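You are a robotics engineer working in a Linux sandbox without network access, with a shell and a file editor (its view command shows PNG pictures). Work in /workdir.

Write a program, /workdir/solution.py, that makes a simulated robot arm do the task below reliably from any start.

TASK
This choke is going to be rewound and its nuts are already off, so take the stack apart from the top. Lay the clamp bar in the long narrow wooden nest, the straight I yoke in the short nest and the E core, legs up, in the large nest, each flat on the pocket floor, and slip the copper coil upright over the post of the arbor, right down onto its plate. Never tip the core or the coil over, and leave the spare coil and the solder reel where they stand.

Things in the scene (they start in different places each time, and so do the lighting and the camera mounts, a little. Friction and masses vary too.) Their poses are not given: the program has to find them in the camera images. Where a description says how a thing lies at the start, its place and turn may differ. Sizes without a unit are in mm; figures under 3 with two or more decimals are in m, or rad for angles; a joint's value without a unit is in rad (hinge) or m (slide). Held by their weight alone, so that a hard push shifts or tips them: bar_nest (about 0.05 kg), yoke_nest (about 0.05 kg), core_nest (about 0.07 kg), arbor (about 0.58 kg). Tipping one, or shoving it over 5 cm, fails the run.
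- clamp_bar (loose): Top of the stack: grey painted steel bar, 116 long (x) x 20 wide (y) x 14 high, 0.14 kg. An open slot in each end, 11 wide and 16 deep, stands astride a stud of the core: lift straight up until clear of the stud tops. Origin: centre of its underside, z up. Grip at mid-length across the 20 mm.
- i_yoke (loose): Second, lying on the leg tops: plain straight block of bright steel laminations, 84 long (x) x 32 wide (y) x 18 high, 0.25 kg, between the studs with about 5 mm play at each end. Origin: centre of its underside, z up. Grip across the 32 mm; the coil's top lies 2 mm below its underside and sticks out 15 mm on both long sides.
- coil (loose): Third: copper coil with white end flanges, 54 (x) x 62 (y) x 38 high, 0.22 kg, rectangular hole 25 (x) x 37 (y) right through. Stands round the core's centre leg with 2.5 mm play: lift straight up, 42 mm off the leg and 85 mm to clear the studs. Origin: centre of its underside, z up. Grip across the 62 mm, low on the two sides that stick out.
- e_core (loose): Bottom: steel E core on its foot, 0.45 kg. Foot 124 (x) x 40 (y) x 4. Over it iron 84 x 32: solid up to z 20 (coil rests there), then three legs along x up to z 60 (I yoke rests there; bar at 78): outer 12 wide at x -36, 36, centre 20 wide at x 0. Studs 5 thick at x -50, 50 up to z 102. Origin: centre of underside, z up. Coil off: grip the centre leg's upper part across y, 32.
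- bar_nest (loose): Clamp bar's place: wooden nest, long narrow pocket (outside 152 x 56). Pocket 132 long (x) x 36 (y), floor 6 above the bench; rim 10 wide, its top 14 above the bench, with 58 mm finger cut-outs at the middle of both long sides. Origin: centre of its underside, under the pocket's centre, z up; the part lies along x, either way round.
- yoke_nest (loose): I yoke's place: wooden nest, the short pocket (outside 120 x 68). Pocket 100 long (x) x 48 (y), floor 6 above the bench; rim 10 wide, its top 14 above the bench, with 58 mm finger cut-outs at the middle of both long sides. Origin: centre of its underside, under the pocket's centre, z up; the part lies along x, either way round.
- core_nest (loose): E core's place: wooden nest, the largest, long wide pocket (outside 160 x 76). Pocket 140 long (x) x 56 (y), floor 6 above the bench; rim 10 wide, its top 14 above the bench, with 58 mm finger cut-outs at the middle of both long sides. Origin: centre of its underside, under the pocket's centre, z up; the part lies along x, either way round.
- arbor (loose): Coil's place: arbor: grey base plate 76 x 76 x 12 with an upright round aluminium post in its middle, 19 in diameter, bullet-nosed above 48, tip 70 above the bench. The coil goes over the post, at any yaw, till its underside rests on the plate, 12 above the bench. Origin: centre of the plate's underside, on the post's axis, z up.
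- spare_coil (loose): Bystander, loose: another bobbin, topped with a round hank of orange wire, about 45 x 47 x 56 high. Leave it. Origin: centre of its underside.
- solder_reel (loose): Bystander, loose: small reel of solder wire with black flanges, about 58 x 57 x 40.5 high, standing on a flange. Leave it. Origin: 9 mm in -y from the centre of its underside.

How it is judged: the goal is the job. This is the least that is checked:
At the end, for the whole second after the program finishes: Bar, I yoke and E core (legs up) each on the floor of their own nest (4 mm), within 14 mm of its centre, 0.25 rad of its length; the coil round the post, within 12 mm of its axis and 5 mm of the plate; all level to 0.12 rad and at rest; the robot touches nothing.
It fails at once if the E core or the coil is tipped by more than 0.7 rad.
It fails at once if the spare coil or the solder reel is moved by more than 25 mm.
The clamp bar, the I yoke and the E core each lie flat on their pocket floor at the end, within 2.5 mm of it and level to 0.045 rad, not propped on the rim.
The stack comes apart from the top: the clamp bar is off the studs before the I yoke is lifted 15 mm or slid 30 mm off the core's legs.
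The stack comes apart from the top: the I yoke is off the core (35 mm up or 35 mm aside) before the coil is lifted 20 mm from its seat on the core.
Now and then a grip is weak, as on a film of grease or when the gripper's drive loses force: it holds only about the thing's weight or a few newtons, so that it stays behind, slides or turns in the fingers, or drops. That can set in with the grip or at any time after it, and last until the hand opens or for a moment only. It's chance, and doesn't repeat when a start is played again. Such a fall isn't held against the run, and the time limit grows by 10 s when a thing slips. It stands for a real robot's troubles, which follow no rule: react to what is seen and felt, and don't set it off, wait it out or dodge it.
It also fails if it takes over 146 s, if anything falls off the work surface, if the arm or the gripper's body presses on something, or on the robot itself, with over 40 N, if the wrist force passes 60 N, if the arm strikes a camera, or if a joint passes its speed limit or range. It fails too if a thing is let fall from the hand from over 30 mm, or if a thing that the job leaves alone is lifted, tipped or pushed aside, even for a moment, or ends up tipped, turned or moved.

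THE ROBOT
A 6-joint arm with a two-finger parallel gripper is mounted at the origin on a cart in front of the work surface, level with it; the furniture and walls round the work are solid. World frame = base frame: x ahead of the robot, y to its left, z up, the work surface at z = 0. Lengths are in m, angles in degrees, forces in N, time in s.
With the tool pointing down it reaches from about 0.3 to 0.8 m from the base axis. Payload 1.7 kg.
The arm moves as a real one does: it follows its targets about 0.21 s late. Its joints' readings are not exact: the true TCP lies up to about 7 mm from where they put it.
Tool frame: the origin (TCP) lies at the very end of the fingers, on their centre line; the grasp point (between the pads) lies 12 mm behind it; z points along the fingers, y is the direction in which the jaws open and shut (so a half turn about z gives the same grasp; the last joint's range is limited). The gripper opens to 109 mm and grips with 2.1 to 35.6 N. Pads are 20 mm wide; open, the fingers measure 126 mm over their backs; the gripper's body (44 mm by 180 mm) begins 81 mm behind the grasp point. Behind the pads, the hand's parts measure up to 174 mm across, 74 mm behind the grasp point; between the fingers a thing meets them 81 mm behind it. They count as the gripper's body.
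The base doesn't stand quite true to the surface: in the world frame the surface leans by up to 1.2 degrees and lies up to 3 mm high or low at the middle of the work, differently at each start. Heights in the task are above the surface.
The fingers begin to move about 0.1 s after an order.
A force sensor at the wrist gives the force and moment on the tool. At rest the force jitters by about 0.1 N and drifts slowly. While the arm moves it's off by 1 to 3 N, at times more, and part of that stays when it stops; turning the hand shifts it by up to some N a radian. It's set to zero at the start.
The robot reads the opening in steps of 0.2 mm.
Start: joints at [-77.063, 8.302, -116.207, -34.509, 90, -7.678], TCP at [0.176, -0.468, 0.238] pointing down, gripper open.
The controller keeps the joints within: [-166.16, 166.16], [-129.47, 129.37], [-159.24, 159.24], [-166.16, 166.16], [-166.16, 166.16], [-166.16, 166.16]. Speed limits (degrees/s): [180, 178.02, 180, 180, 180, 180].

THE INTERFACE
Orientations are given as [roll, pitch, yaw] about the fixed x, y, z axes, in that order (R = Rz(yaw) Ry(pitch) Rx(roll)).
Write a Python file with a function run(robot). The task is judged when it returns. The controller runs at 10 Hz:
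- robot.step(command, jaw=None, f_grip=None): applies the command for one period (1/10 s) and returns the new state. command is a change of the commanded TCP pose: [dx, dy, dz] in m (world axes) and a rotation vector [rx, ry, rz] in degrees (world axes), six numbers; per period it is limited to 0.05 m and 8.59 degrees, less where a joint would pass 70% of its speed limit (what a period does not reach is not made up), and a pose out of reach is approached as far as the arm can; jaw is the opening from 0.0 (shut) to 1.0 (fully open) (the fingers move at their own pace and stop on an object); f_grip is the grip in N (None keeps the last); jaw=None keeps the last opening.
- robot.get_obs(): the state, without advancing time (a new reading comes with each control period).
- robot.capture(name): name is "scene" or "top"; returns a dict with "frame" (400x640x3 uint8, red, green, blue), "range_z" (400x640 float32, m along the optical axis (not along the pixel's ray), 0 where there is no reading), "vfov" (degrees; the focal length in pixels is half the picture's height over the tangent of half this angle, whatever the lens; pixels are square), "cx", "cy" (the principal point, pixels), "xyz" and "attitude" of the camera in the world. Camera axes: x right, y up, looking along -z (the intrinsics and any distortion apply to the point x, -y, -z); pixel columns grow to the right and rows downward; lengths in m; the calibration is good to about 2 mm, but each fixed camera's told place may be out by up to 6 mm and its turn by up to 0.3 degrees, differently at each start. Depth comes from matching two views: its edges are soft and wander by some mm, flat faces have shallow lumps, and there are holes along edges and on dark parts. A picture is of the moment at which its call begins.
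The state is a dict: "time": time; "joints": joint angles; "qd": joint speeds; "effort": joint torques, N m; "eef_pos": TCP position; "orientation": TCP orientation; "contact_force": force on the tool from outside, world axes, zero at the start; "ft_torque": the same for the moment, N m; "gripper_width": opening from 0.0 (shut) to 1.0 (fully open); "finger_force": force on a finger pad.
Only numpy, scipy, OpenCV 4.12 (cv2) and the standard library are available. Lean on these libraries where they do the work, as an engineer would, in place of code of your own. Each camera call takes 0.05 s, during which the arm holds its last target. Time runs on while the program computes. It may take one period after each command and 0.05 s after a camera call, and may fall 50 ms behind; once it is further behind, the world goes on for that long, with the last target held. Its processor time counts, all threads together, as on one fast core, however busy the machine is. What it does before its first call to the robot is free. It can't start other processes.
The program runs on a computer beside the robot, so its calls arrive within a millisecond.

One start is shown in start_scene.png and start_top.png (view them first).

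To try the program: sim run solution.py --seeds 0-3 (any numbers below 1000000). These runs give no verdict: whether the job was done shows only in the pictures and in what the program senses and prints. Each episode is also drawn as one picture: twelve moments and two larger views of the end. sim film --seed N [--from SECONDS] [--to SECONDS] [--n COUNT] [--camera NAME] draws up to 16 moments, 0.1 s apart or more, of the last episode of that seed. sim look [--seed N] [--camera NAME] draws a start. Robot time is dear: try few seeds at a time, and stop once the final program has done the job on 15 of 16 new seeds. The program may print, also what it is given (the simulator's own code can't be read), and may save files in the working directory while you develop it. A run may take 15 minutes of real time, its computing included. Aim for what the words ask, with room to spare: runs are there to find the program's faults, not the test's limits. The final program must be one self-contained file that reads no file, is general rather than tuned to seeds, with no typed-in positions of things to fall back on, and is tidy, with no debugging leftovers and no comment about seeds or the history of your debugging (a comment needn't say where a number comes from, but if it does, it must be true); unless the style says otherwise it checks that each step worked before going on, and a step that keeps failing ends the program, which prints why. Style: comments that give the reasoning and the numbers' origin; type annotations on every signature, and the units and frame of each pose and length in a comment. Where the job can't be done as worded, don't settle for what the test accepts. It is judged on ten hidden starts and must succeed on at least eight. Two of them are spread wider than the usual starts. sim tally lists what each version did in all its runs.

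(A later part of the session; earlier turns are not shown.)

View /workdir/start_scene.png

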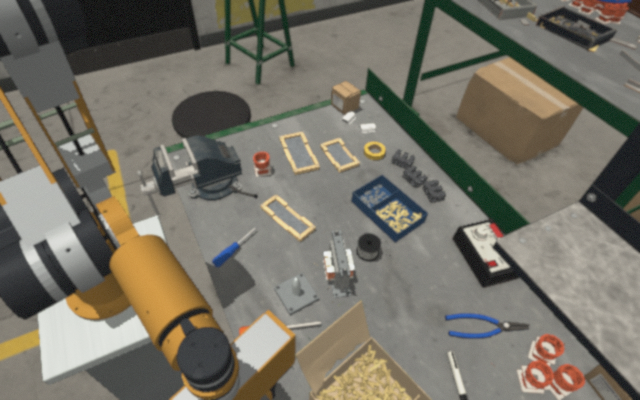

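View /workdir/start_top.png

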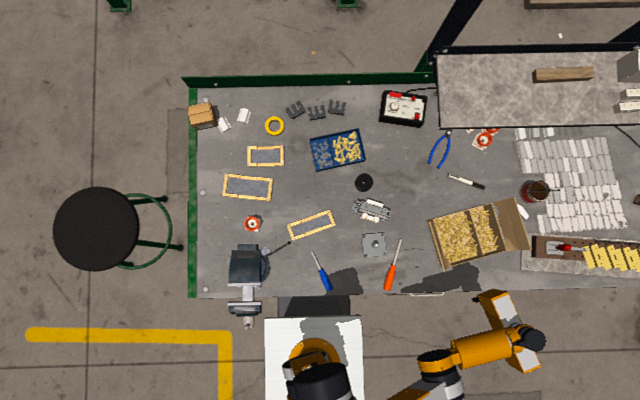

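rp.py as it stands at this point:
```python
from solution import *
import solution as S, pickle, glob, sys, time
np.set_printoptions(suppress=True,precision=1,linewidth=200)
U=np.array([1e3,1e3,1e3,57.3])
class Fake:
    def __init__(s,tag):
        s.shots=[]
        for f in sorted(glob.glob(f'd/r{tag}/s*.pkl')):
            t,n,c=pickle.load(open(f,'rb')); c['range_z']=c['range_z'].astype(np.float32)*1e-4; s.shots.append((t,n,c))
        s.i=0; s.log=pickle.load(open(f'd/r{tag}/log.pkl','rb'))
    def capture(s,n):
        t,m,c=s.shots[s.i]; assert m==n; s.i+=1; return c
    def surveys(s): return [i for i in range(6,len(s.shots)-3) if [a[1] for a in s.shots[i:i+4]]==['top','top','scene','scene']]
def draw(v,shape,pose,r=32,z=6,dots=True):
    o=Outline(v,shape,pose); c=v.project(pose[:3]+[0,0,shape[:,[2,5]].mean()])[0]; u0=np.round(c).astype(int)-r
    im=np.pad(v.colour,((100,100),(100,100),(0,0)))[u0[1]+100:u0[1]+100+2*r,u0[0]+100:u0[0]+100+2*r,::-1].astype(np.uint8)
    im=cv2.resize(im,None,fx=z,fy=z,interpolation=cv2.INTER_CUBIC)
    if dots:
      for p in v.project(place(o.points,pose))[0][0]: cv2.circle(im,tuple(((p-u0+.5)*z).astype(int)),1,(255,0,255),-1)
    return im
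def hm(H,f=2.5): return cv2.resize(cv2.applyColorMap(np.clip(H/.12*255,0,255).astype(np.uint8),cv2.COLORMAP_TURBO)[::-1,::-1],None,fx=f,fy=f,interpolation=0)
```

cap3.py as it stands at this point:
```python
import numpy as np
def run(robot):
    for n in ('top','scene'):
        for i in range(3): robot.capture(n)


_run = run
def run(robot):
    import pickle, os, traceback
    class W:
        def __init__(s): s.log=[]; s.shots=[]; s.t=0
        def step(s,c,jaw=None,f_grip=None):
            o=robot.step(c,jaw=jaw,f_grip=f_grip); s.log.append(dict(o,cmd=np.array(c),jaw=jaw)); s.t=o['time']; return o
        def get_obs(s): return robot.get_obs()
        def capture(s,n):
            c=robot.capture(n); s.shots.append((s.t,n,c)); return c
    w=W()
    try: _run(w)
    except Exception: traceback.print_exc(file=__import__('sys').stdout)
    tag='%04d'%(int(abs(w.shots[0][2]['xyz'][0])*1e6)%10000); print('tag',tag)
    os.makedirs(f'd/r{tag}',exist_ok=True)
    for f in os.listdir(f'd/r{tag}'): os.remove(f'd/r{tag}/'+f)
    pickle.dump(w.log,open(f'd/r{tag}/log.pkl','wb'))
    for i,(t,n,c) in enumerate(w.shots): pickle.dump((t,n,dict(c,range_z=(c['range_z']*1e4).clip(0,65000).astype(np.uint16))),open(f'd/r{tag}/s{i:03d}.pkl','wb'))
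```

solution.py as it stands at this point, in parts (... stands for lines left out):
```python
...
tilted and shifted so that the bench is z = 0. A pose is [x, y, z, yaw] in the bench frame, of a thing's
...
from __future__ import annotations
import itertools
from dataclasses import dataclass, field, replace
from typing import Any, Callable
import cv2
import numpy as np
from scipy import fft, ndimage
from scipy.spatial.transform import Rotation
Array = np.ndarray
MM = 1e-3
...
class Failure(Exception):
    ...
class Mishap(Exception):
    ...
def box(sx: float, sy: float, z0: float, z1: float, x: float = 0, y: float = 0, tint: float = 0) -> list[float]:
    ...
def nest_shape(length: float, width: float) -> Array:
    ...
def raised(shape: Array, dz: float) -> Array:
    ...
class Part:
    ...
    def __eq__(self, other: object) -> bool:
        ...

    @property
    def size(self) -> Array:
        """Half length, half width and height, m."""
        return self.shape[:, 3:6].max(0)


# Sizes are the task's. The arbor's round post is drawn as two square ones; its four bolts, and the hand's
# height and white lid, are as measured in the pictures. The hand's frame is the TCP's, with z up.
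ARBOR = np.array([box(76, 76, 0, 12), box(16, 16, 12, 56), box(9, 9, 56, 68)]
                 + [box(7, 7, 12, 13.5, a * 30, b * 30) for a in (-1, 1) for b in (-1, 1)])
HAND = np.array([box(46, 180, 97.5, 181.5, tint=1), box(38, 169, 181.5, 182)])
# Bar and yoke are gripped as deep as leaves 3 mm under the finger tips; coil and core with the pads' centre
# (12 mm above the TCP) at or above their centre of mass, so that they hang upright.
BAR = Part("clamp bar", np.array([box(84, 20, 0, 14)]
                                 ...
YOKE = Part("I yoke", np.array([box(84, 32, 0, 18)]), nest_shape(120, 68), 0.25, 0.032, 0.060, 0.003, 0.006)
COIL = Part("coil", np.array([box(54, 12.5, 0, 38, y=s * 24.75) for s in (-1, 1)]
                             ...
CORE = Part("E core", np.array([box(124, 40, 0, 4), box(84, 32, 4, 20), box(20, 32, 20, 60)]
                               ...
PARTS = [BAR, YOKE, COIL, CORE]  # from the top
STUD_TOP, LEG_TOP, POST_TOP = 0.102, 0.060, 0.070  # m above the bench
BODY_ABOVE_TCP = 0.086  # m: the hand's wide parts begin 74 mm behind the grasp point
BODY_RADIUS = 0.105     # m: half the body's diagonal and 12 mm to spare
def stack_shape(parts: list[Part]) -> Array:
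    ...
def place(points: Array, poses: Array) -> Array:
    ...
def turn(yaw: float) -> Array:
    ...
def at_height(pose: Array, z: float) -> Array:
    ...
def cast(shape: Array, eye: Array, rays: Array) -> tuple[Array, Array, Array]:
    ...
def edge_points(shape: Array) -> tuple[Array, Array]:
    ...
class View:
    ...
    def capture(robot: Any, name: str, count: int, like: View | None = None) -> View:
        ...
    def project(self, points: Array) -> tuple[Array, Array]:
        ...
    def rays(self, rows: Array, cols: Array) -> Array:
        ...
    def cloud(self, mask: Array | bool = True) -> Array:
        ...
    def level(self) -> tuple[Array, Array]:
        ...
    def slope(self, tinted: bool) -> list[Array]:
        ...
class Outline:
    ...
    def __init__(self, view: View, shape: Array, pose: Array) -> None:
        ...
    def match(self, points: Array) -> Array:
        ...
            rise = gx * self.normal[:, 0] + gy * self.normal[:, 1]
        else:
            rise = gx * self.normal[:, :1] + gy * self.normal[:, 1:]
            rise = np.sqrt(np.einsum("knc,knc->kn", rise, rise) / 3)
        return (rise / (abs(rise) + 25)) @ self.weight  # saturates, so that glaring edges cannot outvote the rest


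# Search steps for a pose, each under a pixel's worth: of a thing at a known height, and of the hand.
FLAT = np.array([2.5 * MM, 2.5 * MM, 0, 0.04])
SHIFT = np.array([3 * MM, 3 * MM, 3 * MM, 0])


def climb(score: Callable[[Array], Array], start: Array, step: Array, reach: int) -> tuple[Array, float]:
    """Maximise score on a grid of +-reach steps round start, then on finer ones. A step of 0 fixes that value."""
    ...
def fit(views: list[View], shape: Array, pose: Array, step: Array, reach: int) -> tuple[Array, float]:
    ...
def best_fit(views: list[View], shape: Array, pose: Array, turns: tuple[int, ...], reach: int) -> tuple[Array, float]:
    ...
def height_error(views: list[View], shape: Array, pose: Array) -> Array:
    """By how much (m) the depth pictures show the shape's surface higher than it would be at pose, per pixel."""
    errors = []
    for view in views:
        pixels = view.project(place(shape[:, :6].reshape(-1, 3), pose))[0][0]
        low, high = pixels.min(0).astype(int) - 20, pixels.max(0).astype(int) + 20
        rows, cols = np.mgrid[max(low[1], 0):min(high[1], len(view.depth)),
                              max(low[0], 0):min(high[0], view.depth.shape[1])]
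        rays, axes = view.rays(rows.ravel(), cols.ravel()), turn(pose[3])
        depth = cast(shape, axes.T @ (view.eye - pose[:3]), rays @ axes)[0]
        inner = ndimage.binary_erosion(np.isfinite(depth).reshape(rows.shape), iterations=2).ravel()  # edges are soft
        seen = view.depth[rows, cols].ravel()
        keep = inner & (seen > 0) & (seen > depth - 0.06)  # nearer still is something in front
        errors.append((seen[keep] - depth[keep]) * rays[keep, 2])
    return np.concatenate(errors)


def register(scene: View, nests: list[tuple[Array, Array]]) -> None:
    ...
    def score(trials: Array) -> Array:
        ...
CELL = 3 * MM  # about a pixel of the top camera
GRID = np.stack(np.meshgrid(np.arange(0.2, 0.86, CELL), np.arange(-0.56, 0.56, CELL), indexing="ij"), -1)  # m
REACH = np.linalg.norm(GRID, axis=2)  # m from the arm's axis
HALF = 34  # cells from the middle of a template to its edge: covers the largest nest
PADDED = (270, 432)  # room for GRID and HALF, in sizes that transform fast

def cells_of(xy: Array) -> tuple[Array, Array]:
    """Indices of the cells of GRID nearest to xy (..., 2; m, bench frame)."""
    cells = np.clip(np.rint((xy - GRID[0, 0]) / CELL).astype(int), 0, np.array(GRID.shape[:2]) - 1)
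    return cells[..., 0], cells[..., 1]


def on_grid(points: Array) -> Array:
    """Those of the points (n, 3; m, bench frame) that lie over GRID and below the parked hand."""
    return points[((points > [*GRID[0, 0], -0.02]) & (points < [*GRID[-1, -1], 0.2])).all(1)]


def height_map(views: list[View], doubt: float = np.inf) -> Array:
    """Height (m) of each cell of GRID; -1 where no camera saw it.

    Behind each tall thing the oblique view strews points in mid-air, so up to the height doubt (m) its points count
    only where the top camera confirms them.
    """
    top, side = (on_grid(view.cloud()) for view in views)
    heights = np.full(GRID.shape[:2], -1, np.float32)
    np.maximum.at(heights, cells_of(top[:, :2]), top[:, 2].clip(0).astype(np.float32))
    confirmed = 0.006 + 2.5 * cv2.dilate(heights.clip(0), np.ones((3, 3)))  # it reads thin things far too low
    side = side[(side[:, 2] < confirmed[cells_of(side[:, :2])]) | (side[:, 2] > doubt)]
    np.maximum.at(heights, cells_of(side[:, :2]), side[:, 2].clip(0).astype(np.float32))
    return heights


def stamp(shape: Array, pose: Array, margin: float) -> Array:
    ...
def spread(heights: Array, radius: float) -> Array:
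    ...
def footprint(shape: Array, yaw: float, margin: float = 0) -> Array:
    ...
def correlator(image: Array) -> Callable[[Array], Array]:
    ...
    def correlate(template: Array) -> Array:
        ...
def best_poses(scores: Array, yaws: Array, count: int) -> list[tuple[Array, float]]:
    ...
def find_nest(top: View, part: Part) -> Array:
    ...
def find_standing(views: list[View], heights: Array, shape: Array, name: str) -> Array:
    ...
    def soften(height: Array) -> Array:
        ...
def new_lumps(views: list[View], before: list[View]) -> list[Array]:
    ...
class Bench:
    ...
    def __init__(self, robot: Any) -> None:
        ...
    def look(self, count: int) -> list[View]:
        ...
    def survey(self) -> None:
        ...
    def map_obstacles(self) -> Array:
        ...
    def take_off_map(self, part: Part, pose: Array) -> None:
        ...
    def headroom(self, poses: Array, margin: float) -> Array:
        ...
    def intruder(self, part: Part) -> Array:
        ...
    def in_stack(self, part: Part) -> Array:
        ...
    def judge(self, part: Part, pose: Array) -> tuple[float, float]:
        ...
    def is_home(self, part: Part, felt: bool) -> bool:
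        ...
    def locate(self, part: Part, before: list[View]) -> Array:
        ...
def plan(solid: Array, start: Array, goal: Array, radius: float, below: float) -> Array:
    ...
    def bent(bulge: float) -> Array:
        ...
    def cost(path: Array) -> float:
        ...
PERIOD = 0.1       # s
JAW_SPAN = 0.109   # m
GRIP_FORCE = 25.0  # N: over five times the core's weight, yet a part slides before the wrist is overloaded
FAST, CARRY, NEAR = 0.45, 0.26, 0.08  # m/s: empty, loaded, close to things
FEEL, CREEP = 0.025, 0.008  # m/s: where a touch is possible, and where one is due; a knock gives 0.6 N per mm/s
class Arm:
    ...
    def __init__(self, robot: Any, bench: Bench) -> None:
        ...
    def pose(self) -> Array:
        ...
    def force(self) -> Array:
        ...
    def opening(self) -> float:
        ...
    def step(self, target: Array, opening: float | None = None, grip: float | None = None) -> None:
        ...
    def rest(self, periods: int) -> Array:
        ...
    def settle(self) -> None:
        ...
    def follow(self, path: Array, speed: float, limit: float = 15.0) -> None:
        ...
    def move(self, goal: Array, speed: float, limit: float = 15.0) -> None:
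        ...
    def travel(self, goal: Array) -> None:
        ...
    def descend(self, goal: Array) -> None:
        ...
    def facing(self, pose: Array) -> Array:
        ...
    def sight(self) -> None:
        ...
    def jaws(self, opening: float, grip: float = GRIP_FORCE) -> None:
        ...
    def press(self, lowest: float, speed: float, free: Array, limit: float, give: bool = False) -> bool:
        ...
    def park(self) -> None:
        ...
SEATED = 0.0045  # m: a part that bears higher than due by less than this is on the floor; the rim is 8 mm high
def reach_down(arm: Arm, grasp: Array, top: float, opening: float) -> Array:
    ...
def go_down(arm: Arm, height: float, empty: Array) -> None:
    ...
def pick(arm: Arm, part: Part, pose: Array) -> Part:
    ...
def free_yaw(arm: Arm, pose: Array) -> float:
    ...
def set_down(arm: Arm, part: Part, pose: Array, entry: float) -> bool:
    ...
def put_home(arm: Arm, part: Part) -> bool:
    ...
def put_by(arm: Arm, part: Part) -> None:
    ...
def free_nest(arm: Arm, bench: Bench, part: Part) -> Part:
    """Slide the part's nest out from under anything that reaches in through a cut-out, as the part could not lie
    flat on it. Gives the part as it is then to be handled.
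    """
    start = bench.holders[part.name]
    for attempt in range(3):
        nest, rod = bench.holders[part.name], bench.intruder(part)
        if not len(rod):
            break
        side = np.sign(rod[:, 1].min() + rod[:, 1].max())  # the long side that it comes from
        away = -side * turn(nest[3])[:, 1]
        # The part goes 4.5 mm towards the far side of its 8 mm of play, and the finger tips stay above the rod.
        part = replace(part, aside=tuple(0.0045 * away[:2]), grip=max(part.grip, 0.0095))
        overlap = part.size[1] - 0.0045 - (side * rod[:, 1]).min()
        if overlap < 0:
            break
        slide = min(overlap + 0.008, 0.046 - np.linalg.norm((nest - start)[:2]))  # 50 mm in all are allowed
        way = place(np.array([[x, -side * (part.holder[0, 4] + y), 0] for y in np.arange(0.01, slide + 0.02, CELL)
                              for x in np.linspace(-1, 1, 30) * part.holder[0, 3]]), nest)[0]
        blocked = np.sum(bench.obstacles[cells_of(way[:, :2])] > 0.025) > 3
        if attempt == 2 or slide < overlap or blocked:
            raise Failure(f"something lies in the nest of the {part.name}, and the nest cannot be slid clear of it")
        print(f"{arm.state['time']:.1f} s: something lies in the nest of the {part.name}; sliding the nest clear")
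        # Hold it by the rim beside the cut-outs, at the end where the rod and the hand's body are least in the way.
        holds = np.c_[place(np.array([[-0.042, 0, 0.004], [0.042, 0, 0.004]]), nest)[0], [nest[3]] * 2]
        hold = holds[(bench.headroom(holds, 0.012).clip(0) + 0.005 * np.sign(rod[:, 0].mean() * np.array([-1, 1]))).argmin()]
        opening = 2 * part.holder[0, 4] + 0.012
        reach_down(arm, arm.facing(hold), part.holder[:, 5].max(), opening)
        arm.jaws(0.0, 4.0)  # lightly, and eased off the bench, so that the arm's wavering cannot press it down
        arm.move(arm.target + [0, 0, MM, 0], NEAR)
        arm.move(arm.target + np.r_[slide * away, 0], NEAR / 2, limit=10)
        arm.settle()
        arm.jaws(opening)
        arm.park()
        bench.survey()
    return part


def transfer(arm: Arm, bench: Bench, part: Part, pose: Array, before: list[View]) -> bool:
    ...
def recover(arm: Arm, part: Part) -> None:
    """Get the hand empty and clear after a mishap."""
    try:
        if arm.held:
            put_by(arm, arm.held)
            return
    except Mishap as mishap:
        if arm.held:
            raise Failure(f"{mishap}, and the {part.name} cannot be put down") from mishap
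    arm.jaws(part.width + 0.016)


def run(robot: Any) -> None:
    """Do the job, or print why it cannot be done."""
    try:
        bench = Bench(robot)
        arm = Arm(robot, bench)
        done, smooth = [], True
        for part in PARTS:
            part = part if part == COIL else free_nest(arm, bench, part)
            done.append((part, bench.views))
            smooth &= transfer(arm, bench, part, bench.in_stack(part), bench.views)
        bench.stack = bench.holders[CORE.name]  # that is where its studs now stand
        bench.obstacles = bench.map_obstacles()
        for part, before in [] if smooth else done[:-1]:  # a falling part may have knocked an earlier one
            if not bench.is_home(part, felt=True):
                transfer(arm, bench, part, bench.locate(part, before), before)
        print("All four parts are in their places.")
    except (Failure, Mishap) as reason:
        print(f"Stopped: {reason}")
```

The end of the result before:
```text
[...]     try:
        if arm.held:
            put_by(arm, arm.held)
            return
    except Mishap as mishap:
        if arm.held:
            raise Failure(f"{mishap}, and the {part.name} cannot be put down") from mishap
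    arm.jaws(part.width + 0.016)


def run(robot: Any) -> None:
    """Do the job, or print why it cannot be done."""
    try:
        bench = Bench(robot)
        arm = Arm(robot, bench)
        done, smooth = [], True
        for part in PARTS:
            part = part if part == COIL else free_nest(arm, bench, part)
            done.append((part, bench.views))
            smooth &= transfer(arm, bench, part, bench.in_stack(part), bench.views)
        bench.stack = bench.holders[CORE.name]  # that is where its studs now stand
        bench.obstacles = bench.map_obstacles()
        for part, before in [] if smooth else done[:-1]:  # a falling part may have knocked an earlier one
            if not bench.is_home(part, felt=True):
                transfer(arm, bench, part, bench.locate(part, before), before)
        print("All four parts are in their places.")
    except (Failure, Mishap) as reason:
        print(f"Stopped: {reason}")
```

```bash
cd /workdir; cat > t12.py <<'E'
from rp import *
F=Fake('50357'); b=Bench(F)
for v in b.views:
    p=v.cloud(); p=p[(p[:,0]>.5)&(p[:,0]<1.0)&(p[:,1]<-.15)&(p[:,1]>-.7)&(p[:,2]>.2)]
    h,e=np.histogram(p[:,2],np.arange(.2,.8,.02)); print(dict(zip(e.round(2).tolist(),h.tolist())))
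    z=e[h.argmax()]; q=p[abs(p[:,2]-z-.01)<.02]; print(z,np.percentile(q[:,0],[.5,2]) *1e3,np.percentile(q[:,1],[98,99.5])*1e3)
print(b.stack*U)
E
python3 t12.py; sim film --seed 49 --from 26 --to 33 --n 4 --camera scene
```

```text
{0.2: 341, 0.22: 8096, 0.24: 805, 0.26: 122, 0.28: 65, 0.3: 72, 0.32: 74, 0.34: 76, 0.36: 79, 0.38: 89, 0.4: 95, 0.42: 91, 0.44: 100, 0.46: 93, 0.48: 102, 0.5: 51, 0.52: 1, 0.54: 4, 0.56: 3, 0.58: 1, 0.6: 5, 0.62: 4, 0.64: 4, 0.66: 0, 0.68: 0, 0.7: 2, 0.72: 1, 0.74: 30, 0.76: 77, 0.78: 251}
0.22 [710.4 713.1] [-385.1 -381.1]
{0.2: 595, 0.22: 14159, 0.24: 619, 0.26: 719, 0.28: 231, 0.3: 248, 0.32: 262, 0.34: 261, 0.36: 263, 0.38: 199, 0.4: 126, 0.42: 21, 0.44: 0, 0.46: 0, 0.48: 0, 0.5: 0, 0.52: 0, 0.54: 0, 0.56: 0, 0.58: 0, 0.6: 0, 0.62: 0, 0.64: 0, 0.66: 0, 0.68: 0, 0.7: 0, 0.72: 0, 0.74: 0, 0.76: 0, 0.78: 0}
0.22 [708.9 709.9] [-389.7 -382. ]
[ 646.7 -305.9    0.   101.2]
picture: /workdir/pics/part_6_49.png
```

```bash
cd /workdir; python3 - <<'E'
exec(open('ed.py').read())
between("def on_grid(","def height_map(",'''def on_grid(points: Array) -> Array:
    """Those of the points (n, 3; m, bench frame) that lie over GRID, less the hand parked above its near edge."""
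    ceiling = np.where(points[:, 0] < 0.35, 0.2, 0.3)  # farther out it takes in the shelf, 0.23 high
    inside = ((points[:, :2] > GRID[0, 0]) & (points[:, :2] < GRID[-1, -1])).all(1)
    return points[inside & (points[:, 2] > -0.02) & (points[:, 2] < ceiling)]


''')
rep("each under a pixel's worth","each about a pixel's worth")
rep('''        low, high = pixels.min(0).astype(int) - 20, pixels.max(0).astype(int) + 20
        rows, cols = np.mgrid[max(low[1], 0):min(high[1], len(view.depth)),
                              max(low[0], 0):min(high[0], view.depth.shape[1])]
''','''        size = np.array(view.depth.shape[::-1])
        low = np.clip(pixels.min(0).astype(int) - 20, 0, size - 1)
        high = np.clip(pixels.max(0).astype(int) + 20, 1, size)
        rows, cols = np.mgrid[low[1]:high[1], low[0]:high[0]]
''')
rep('''        hold = holds[(bench.headroom(holds, 0.012).clip(0) + 0.005 * np.sign(rod[:, 0].mean() * np.array([-1, 1]))).argmin()]
''','''        near_rod = rod[:, 0].mean() * np.array([-1, 1]) > 0
        hold = holds[(bench.headroom(holds, 0.012).clip(0) + 0.01 * near_rod).argmin()]
''')
rep('''from mishap
    arm.jaws(part.width + 0.016)''','''from mishap
    arm.jaws(max(arm.opening, part.width) + 0.016)''')
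rep('''# Sizes are the task's. The arbor's round post is drawn as two square ones; its four bolts, and the hand's
# height and white lid, are as measured in the pictures. The hand's frame is the TCP's, with z up.''','''# Sizes are the task's. The arbor's round post is drawn as two square ones, and its bolts as the pictures show
# them. The hand's box and white lid (frame: the TCP's, but z up) are as measured in the pictures, and their
# height above the finger tips as measured by touching known surfaces.''')
between("def run(",None,'''def run(robot: Any) -> None:
    """Do the job, or print why it cannot be done."""
    try:
        bench = Bench(robot)
        arm = Arm(robot, bench)
        done, smooth = [], True
        for part in PARTS:
            part = part if part == COIL else free_nest(arm, bench, part)
            done.append((part, bench.views))
            smooth &= transfer(arm, bench, part, bench.in_stack(part), bench.views)
        if not smooth:  # a falling part may have knocked one that was already in its place
            bench.stack = at_height(bench.holders[CORE.name], CORE.floor)  # where the studs now stand
            bench.obstacles = bench.map_obstacles()
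            for part, before in done[:-1]:
                if not bench.is_home(part, felt=True):
                    transfer(arm, bench, part, bench.locate(part, before), before)
        print("All four parts are in their places.")
    except (Failure, Mishap) as reason:
        print(f"Stopped: {reason}")
''')
save()
E
cat > t13.py <<'E'
from rp import *
I=[]
for d in sorted(glob.glob('d/r*')):
    F=Fake(d[3:]); b=Bench(F)
    print(d,[round(fit(b.views,p.holder,b.holders[p.name],FLAT,1)[1],2) for p in (BAR,YOKE,CORE)],b.stack*U,b.headroom(b.stack,.012)*1e3, b.judge(BAR,np.array([.3,-.55,0,0])))
    if len(I)<2: I.append(hm(b.obstacles/2))
cv2.imwrite('d/H.png',np.hstack(I))
E
python3 t13.py; grep -n "DEV" solution.py; sim run solution.py --seeds 1001-1004
```

View /workdir/d/H.png

```text
d/r21086 [np.float32(0.53), np.float32(0.52), np.float32(0.55)] [ 607.2 -254.2    0.    90. ] [20.] (0.0625, -0.013967996135368858)
d/r33258 [np.float32(0.53), np.float32(0.52), np.float32(0.56)] [ 595.4 -244.9    0.    88.6] [19.1] (0.07865168539325842, -0.013965219890874275)
d/r34517 [np.float32(0.55), np.float32(0.55), np.float32(0.54)] [ 553.1 -168.7    0.   115.4] [20.4] (0.07058823529411765, -0.01291491201901103)
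d/r42588 [np.float32(0.52), np.float32(0.55), np.float32(0.55)] [ 552.6 -366.1    0.   168.2] [18.9] (0.054945054945054944, -0.014567221034480302)
d/r50357 [np.float32(0.54), np.float32(0.54), np.float32(0.54)] [ 646.7 -305.9    0.   101.2] [19.3] (0.05102040816326531, -0.013049701499294183)
d/r55877 [np.float32(0.55), np.float32(0.54), np.float32(0.54)] [ 566.  -358.9    0.    99.7] [21.2] (0.056338028169014086, -0.012027971102675167)
d/r57724 [np.float32(0.52), np.float32(0.52), np.float32(0.54)] [ 569.2 -297.1    0.    90.9] [19.4] (0.05434782608695652, -0.016657823949901333)
d/r58600 [np.float32(0.58), np.float32(0.58), np.float32(0.57)] [ 528.9 -251.5    0.    37.2] [20.7] (0.05952380952380952, -0.013017271435285981)
d/r61948 [np.float32(0.43), np.float32(0.43), np.float32(0.45)] [ 592.4 -328.5    0.   138.7] [19.1] (0.0641025641025641, -0.012316847849018292)
d/r62464 [np.float32(0.55), np.float32(0.55), np.float32(0.56)] [ 598.4 -243.     0.   113.2] [18.7] (0.08235294117647059, -0.013739140084220062)
d/r73576 [np.float32(0.48), np.float32(0.48), np.float32(0.5)] [ 550.9 -287.3    0.   128.1] [30.3] (0.07407407407407407, -0.016270120964243892)
d/r86229 [np.float32(0.57), np.float32(0.56), np.float32(0.57)] [ 567.2 -273.8    0.   155.6] [19.6] (0.09523809523809523, -0.012479970480517433)
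d/r92083 [np.float32(0.48), np.float32(0.5), np.float32(0.49)] [ 588.6 -181.2    0.    87. ] [18.8] (0.04878048780487805, -0.012177614012861247)
d/r98114 [np.float32(0.56), np.float32(0.55), np.float32(0.56)] [ 628.7 -318.6    0.   110.3] [18.3] (0.09302325581395349, -0.013486317342797904)
seed 1001: ran (120.95 s, 3.35 s of it while the program computed)
  peaks (forces smoothed over 0.04 s; joint_speed as a share of its limit): {'wrist_N': 22.79, 'joint_speed': 0.52}
  printed:
    20.0 s: the clamp bar is in its place
    41.2 s: the I yoke is in its place
    66.2 s: the coil is in its place
    73.6 s: the fingers stopped at 0 mm, which is not the E core
    84.3 s: the fingers stopped at 0 mm, which is not the E core
    94.7 s: the fingers stopped at 0 mm, which is not the E core
    105.2 s: the fingers stopped at 0 mm, which is not the E core
    115.8 s: the fingers stopped at 0 mm, which is not the E core
    Stopped: the E core is not in its place after five tries
seed 1002: ran (85.53 s, 2.73 s of it while the program computed)
  peaks (forces smoothed over 0.04 s; joint_speed as a share of its limit): {'wrist_N': 8.87, 'joint_speed': 0.55}
  printed:
    8.1 s: bad grip on the clamp bar (0.4 N lifted, 4 N on the pads); gripping anew
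    23.5 s: the clamp bar is in its place
    44.5 s: the I yoke is in its place
    66.0 s: the coil is in its place
    83.9 s: the E core is in its place
    All four parts are in their places.
seed 1003: ran (21.36 s, 1.56 s of it while the program computed)
  peaks (forces smoothed over 0.04 s; joint_speed as a share of its limit): {'wrist_N': 8.73, 'joint_speed': 0.43}
  printed:
    19.9 s: the clamp bar is in its place
    Stopped: something lies in the nest of the I yoke, and the nest cannot be slid clear of it
seed 1004: ran (84.53 s, 3.63 s of it while the program computed)
  peaks (forces smoothed over 0.04 s; joint_speed as a share of its limit): {'wrist_N': 9.25, 'joint_speed': 0.49}
  printed:
    19.5 s: the clamp bar is in its place
    36.8 s: the I yoke is in its place
    59.3 s: the coil is in its place
    82.9 s: the E core is in its place
    All four parts are in their places.
seed 1001 drawn, picture: /workdir/pics/film_53_1001.png
seed 1002 drawn, picture: /workdir/pics/film_53_1002.png
seed 1003 drawn, picture: /workdir/pics/film_53_1003.png
seed 1004 drawn, picture: /workdir/pics/film_53_1004.png
4 run
```

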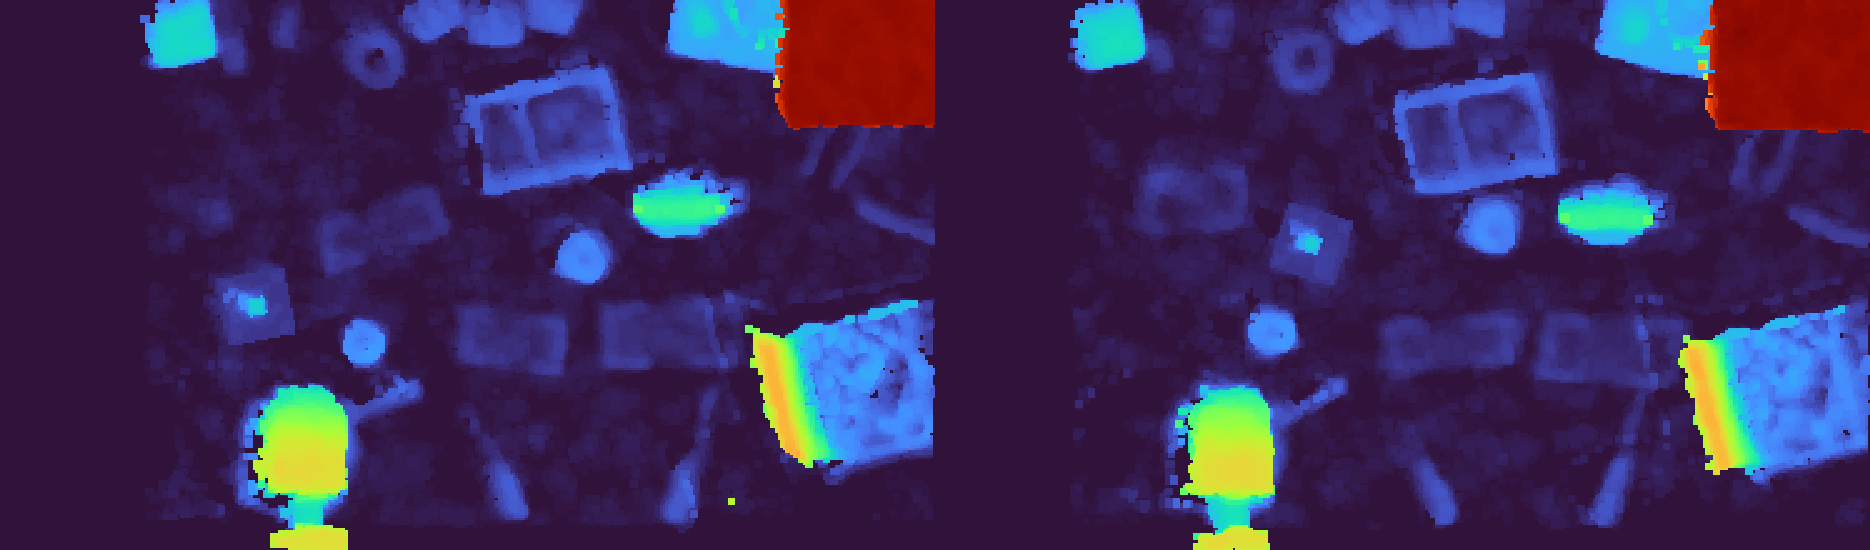

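View /workdir/pics/film_53_1001.png

View /workdir/pics/film_53_1003.png

```bash
cd /workdir; sim film --seed 1001 --from 69.5 --to 74 --n 6 --camera scene; sim run cap3.py --seeds 1001,1003 | grep -E "seed|tag"
```

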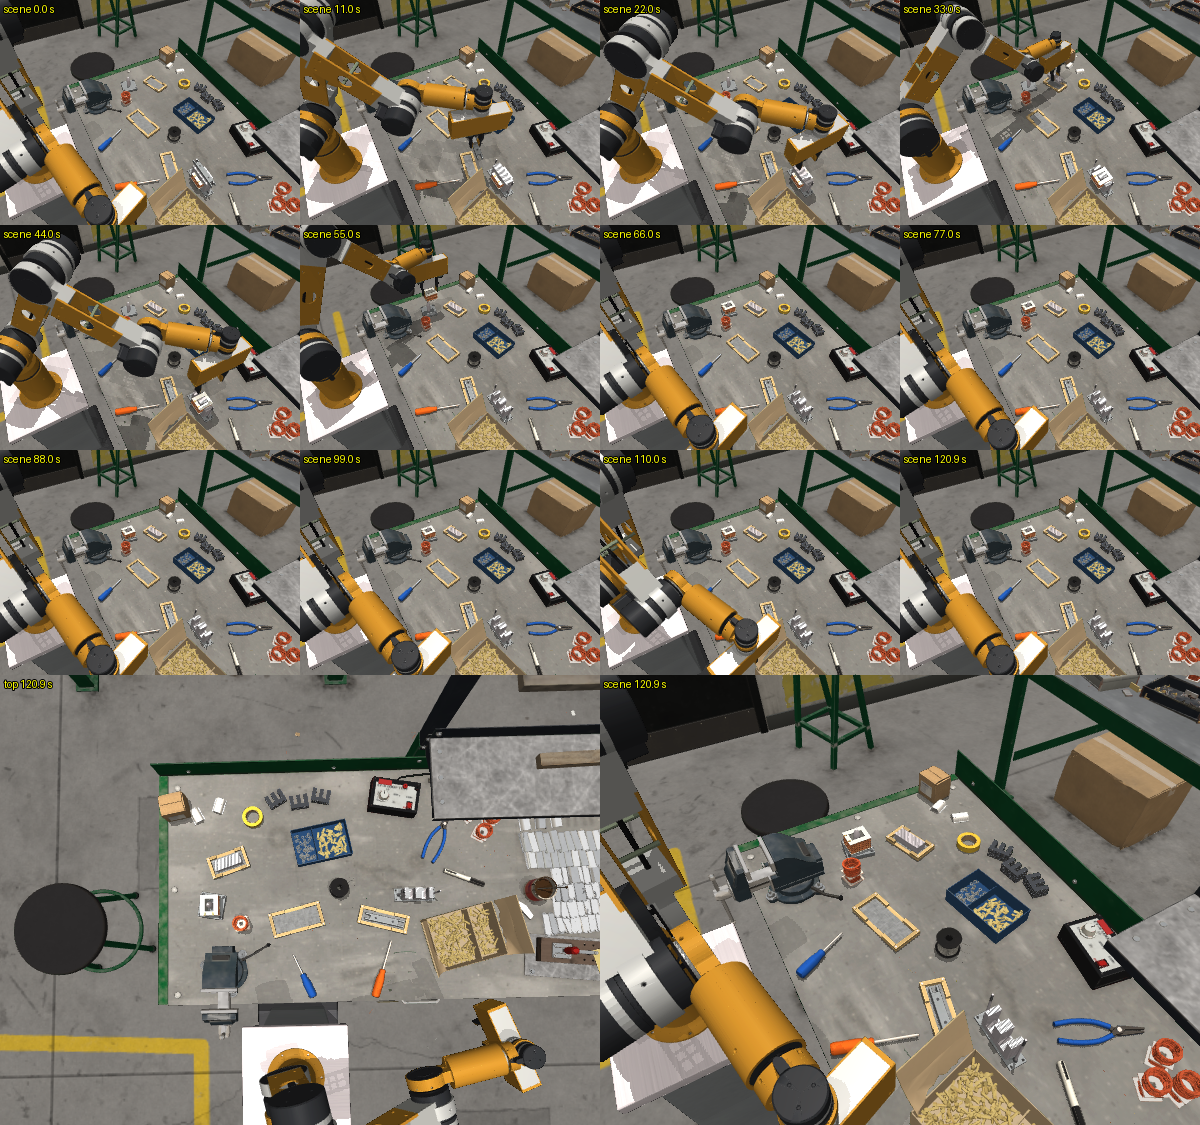

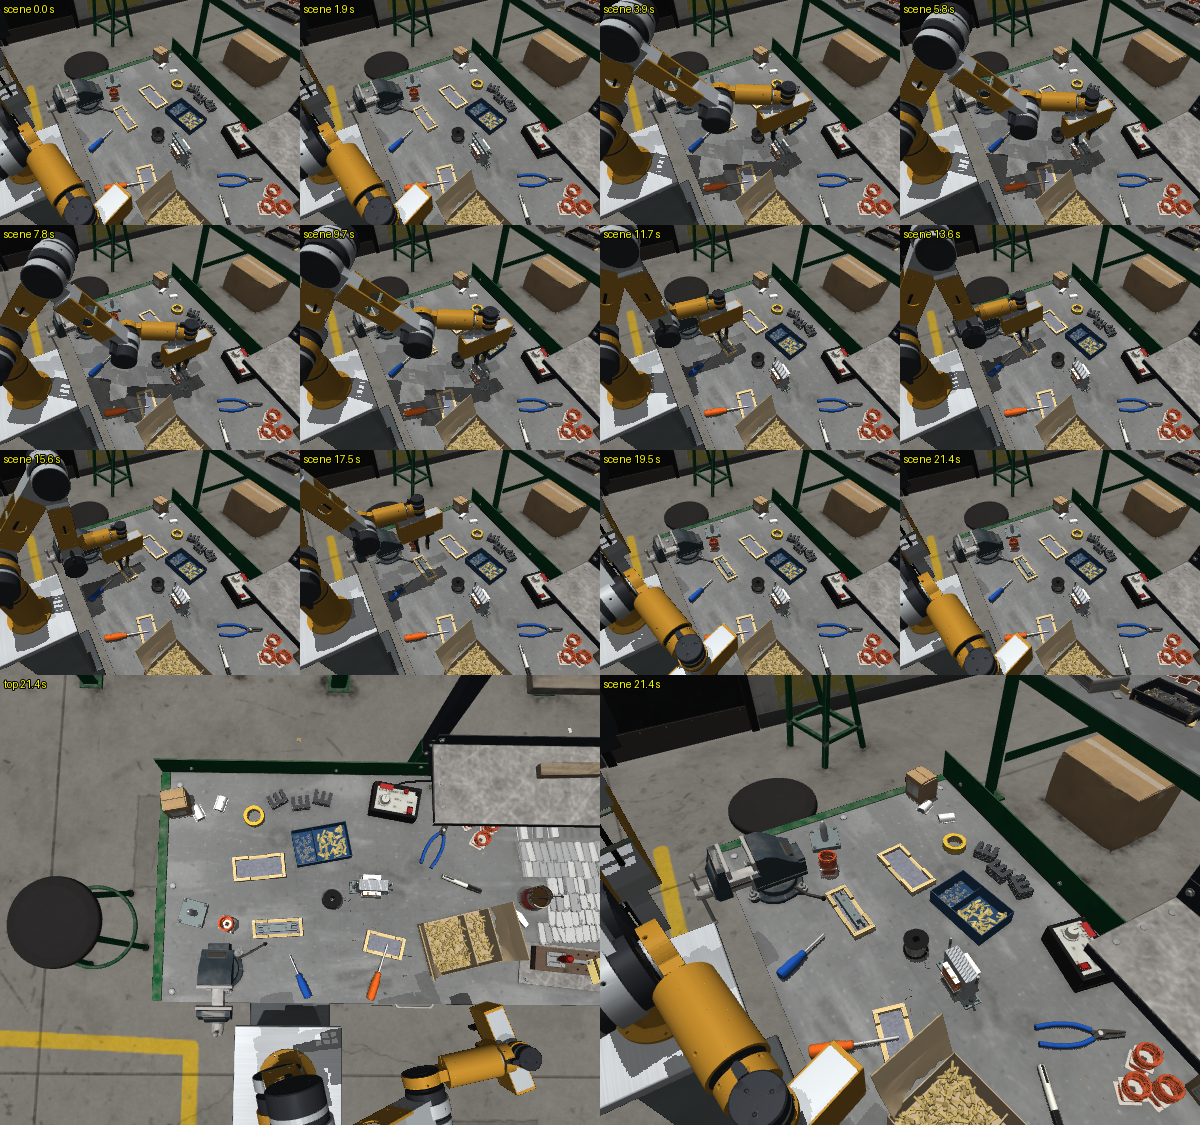

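```text
picture: /workdir/pics/part_7_1001.png
seed 1001: ran (1.6 s)
    tag 2965
seed 1003: ran (1.6 s)
    tag 7685
```

View /workdir/pics/part_7_1001.png

```bash
cd /workdir; cat > t14.py <<'E'
from rp import *
I=[]
for t in ('2965','7685'):
    F=Fake(t); b=Bench(F); I.append(hm(b.obstacles/2)); print(b.stack*U,b.headroom(b.stack,.012),b.headroom(b.stack,.0), b.holders['I yoke']*U)
    r=b.intruder(YOKE)
    if len(r): print(r.min(0)*1e3,r.max(0)*1e3)
cv2.imwrite('d/H.png',np.hstack(I))
E
python3 t14.py
```

View /workdir/d/H.png

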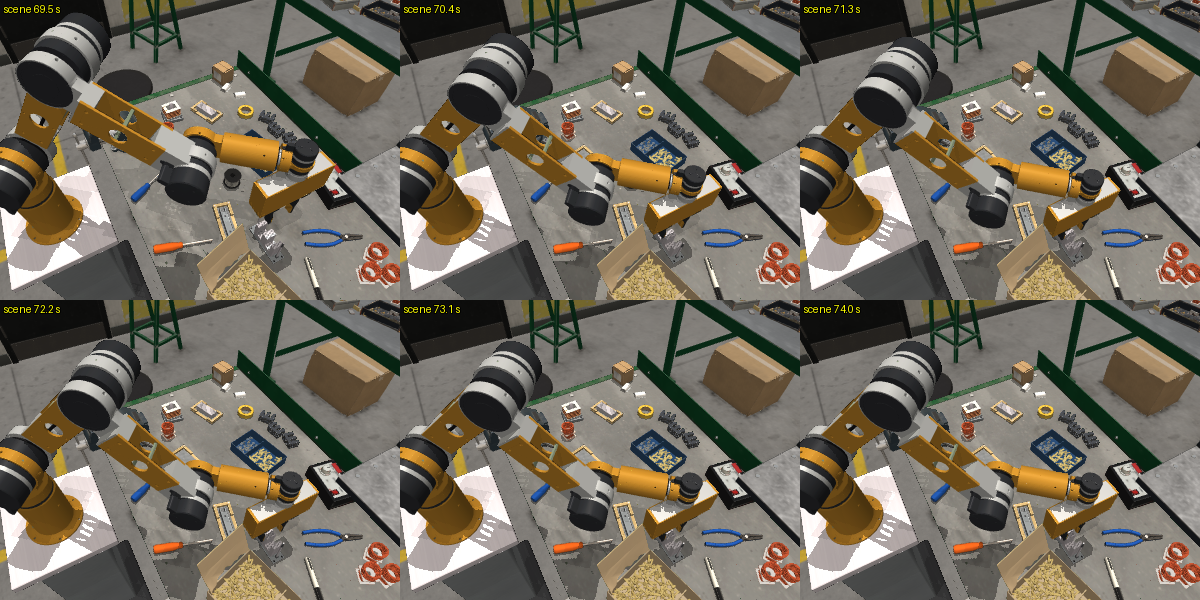

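```text
[ 536.5 -384.6    0.    89.3] [0.1] [0.1] [652.2 186.    0.  108. ]
[ 571.1 -240.6    0.    88.1] [0.] [0.] [ 396.9 -282.7    0.    77. ]
[-12.  -6.] [-2. 45.]
```

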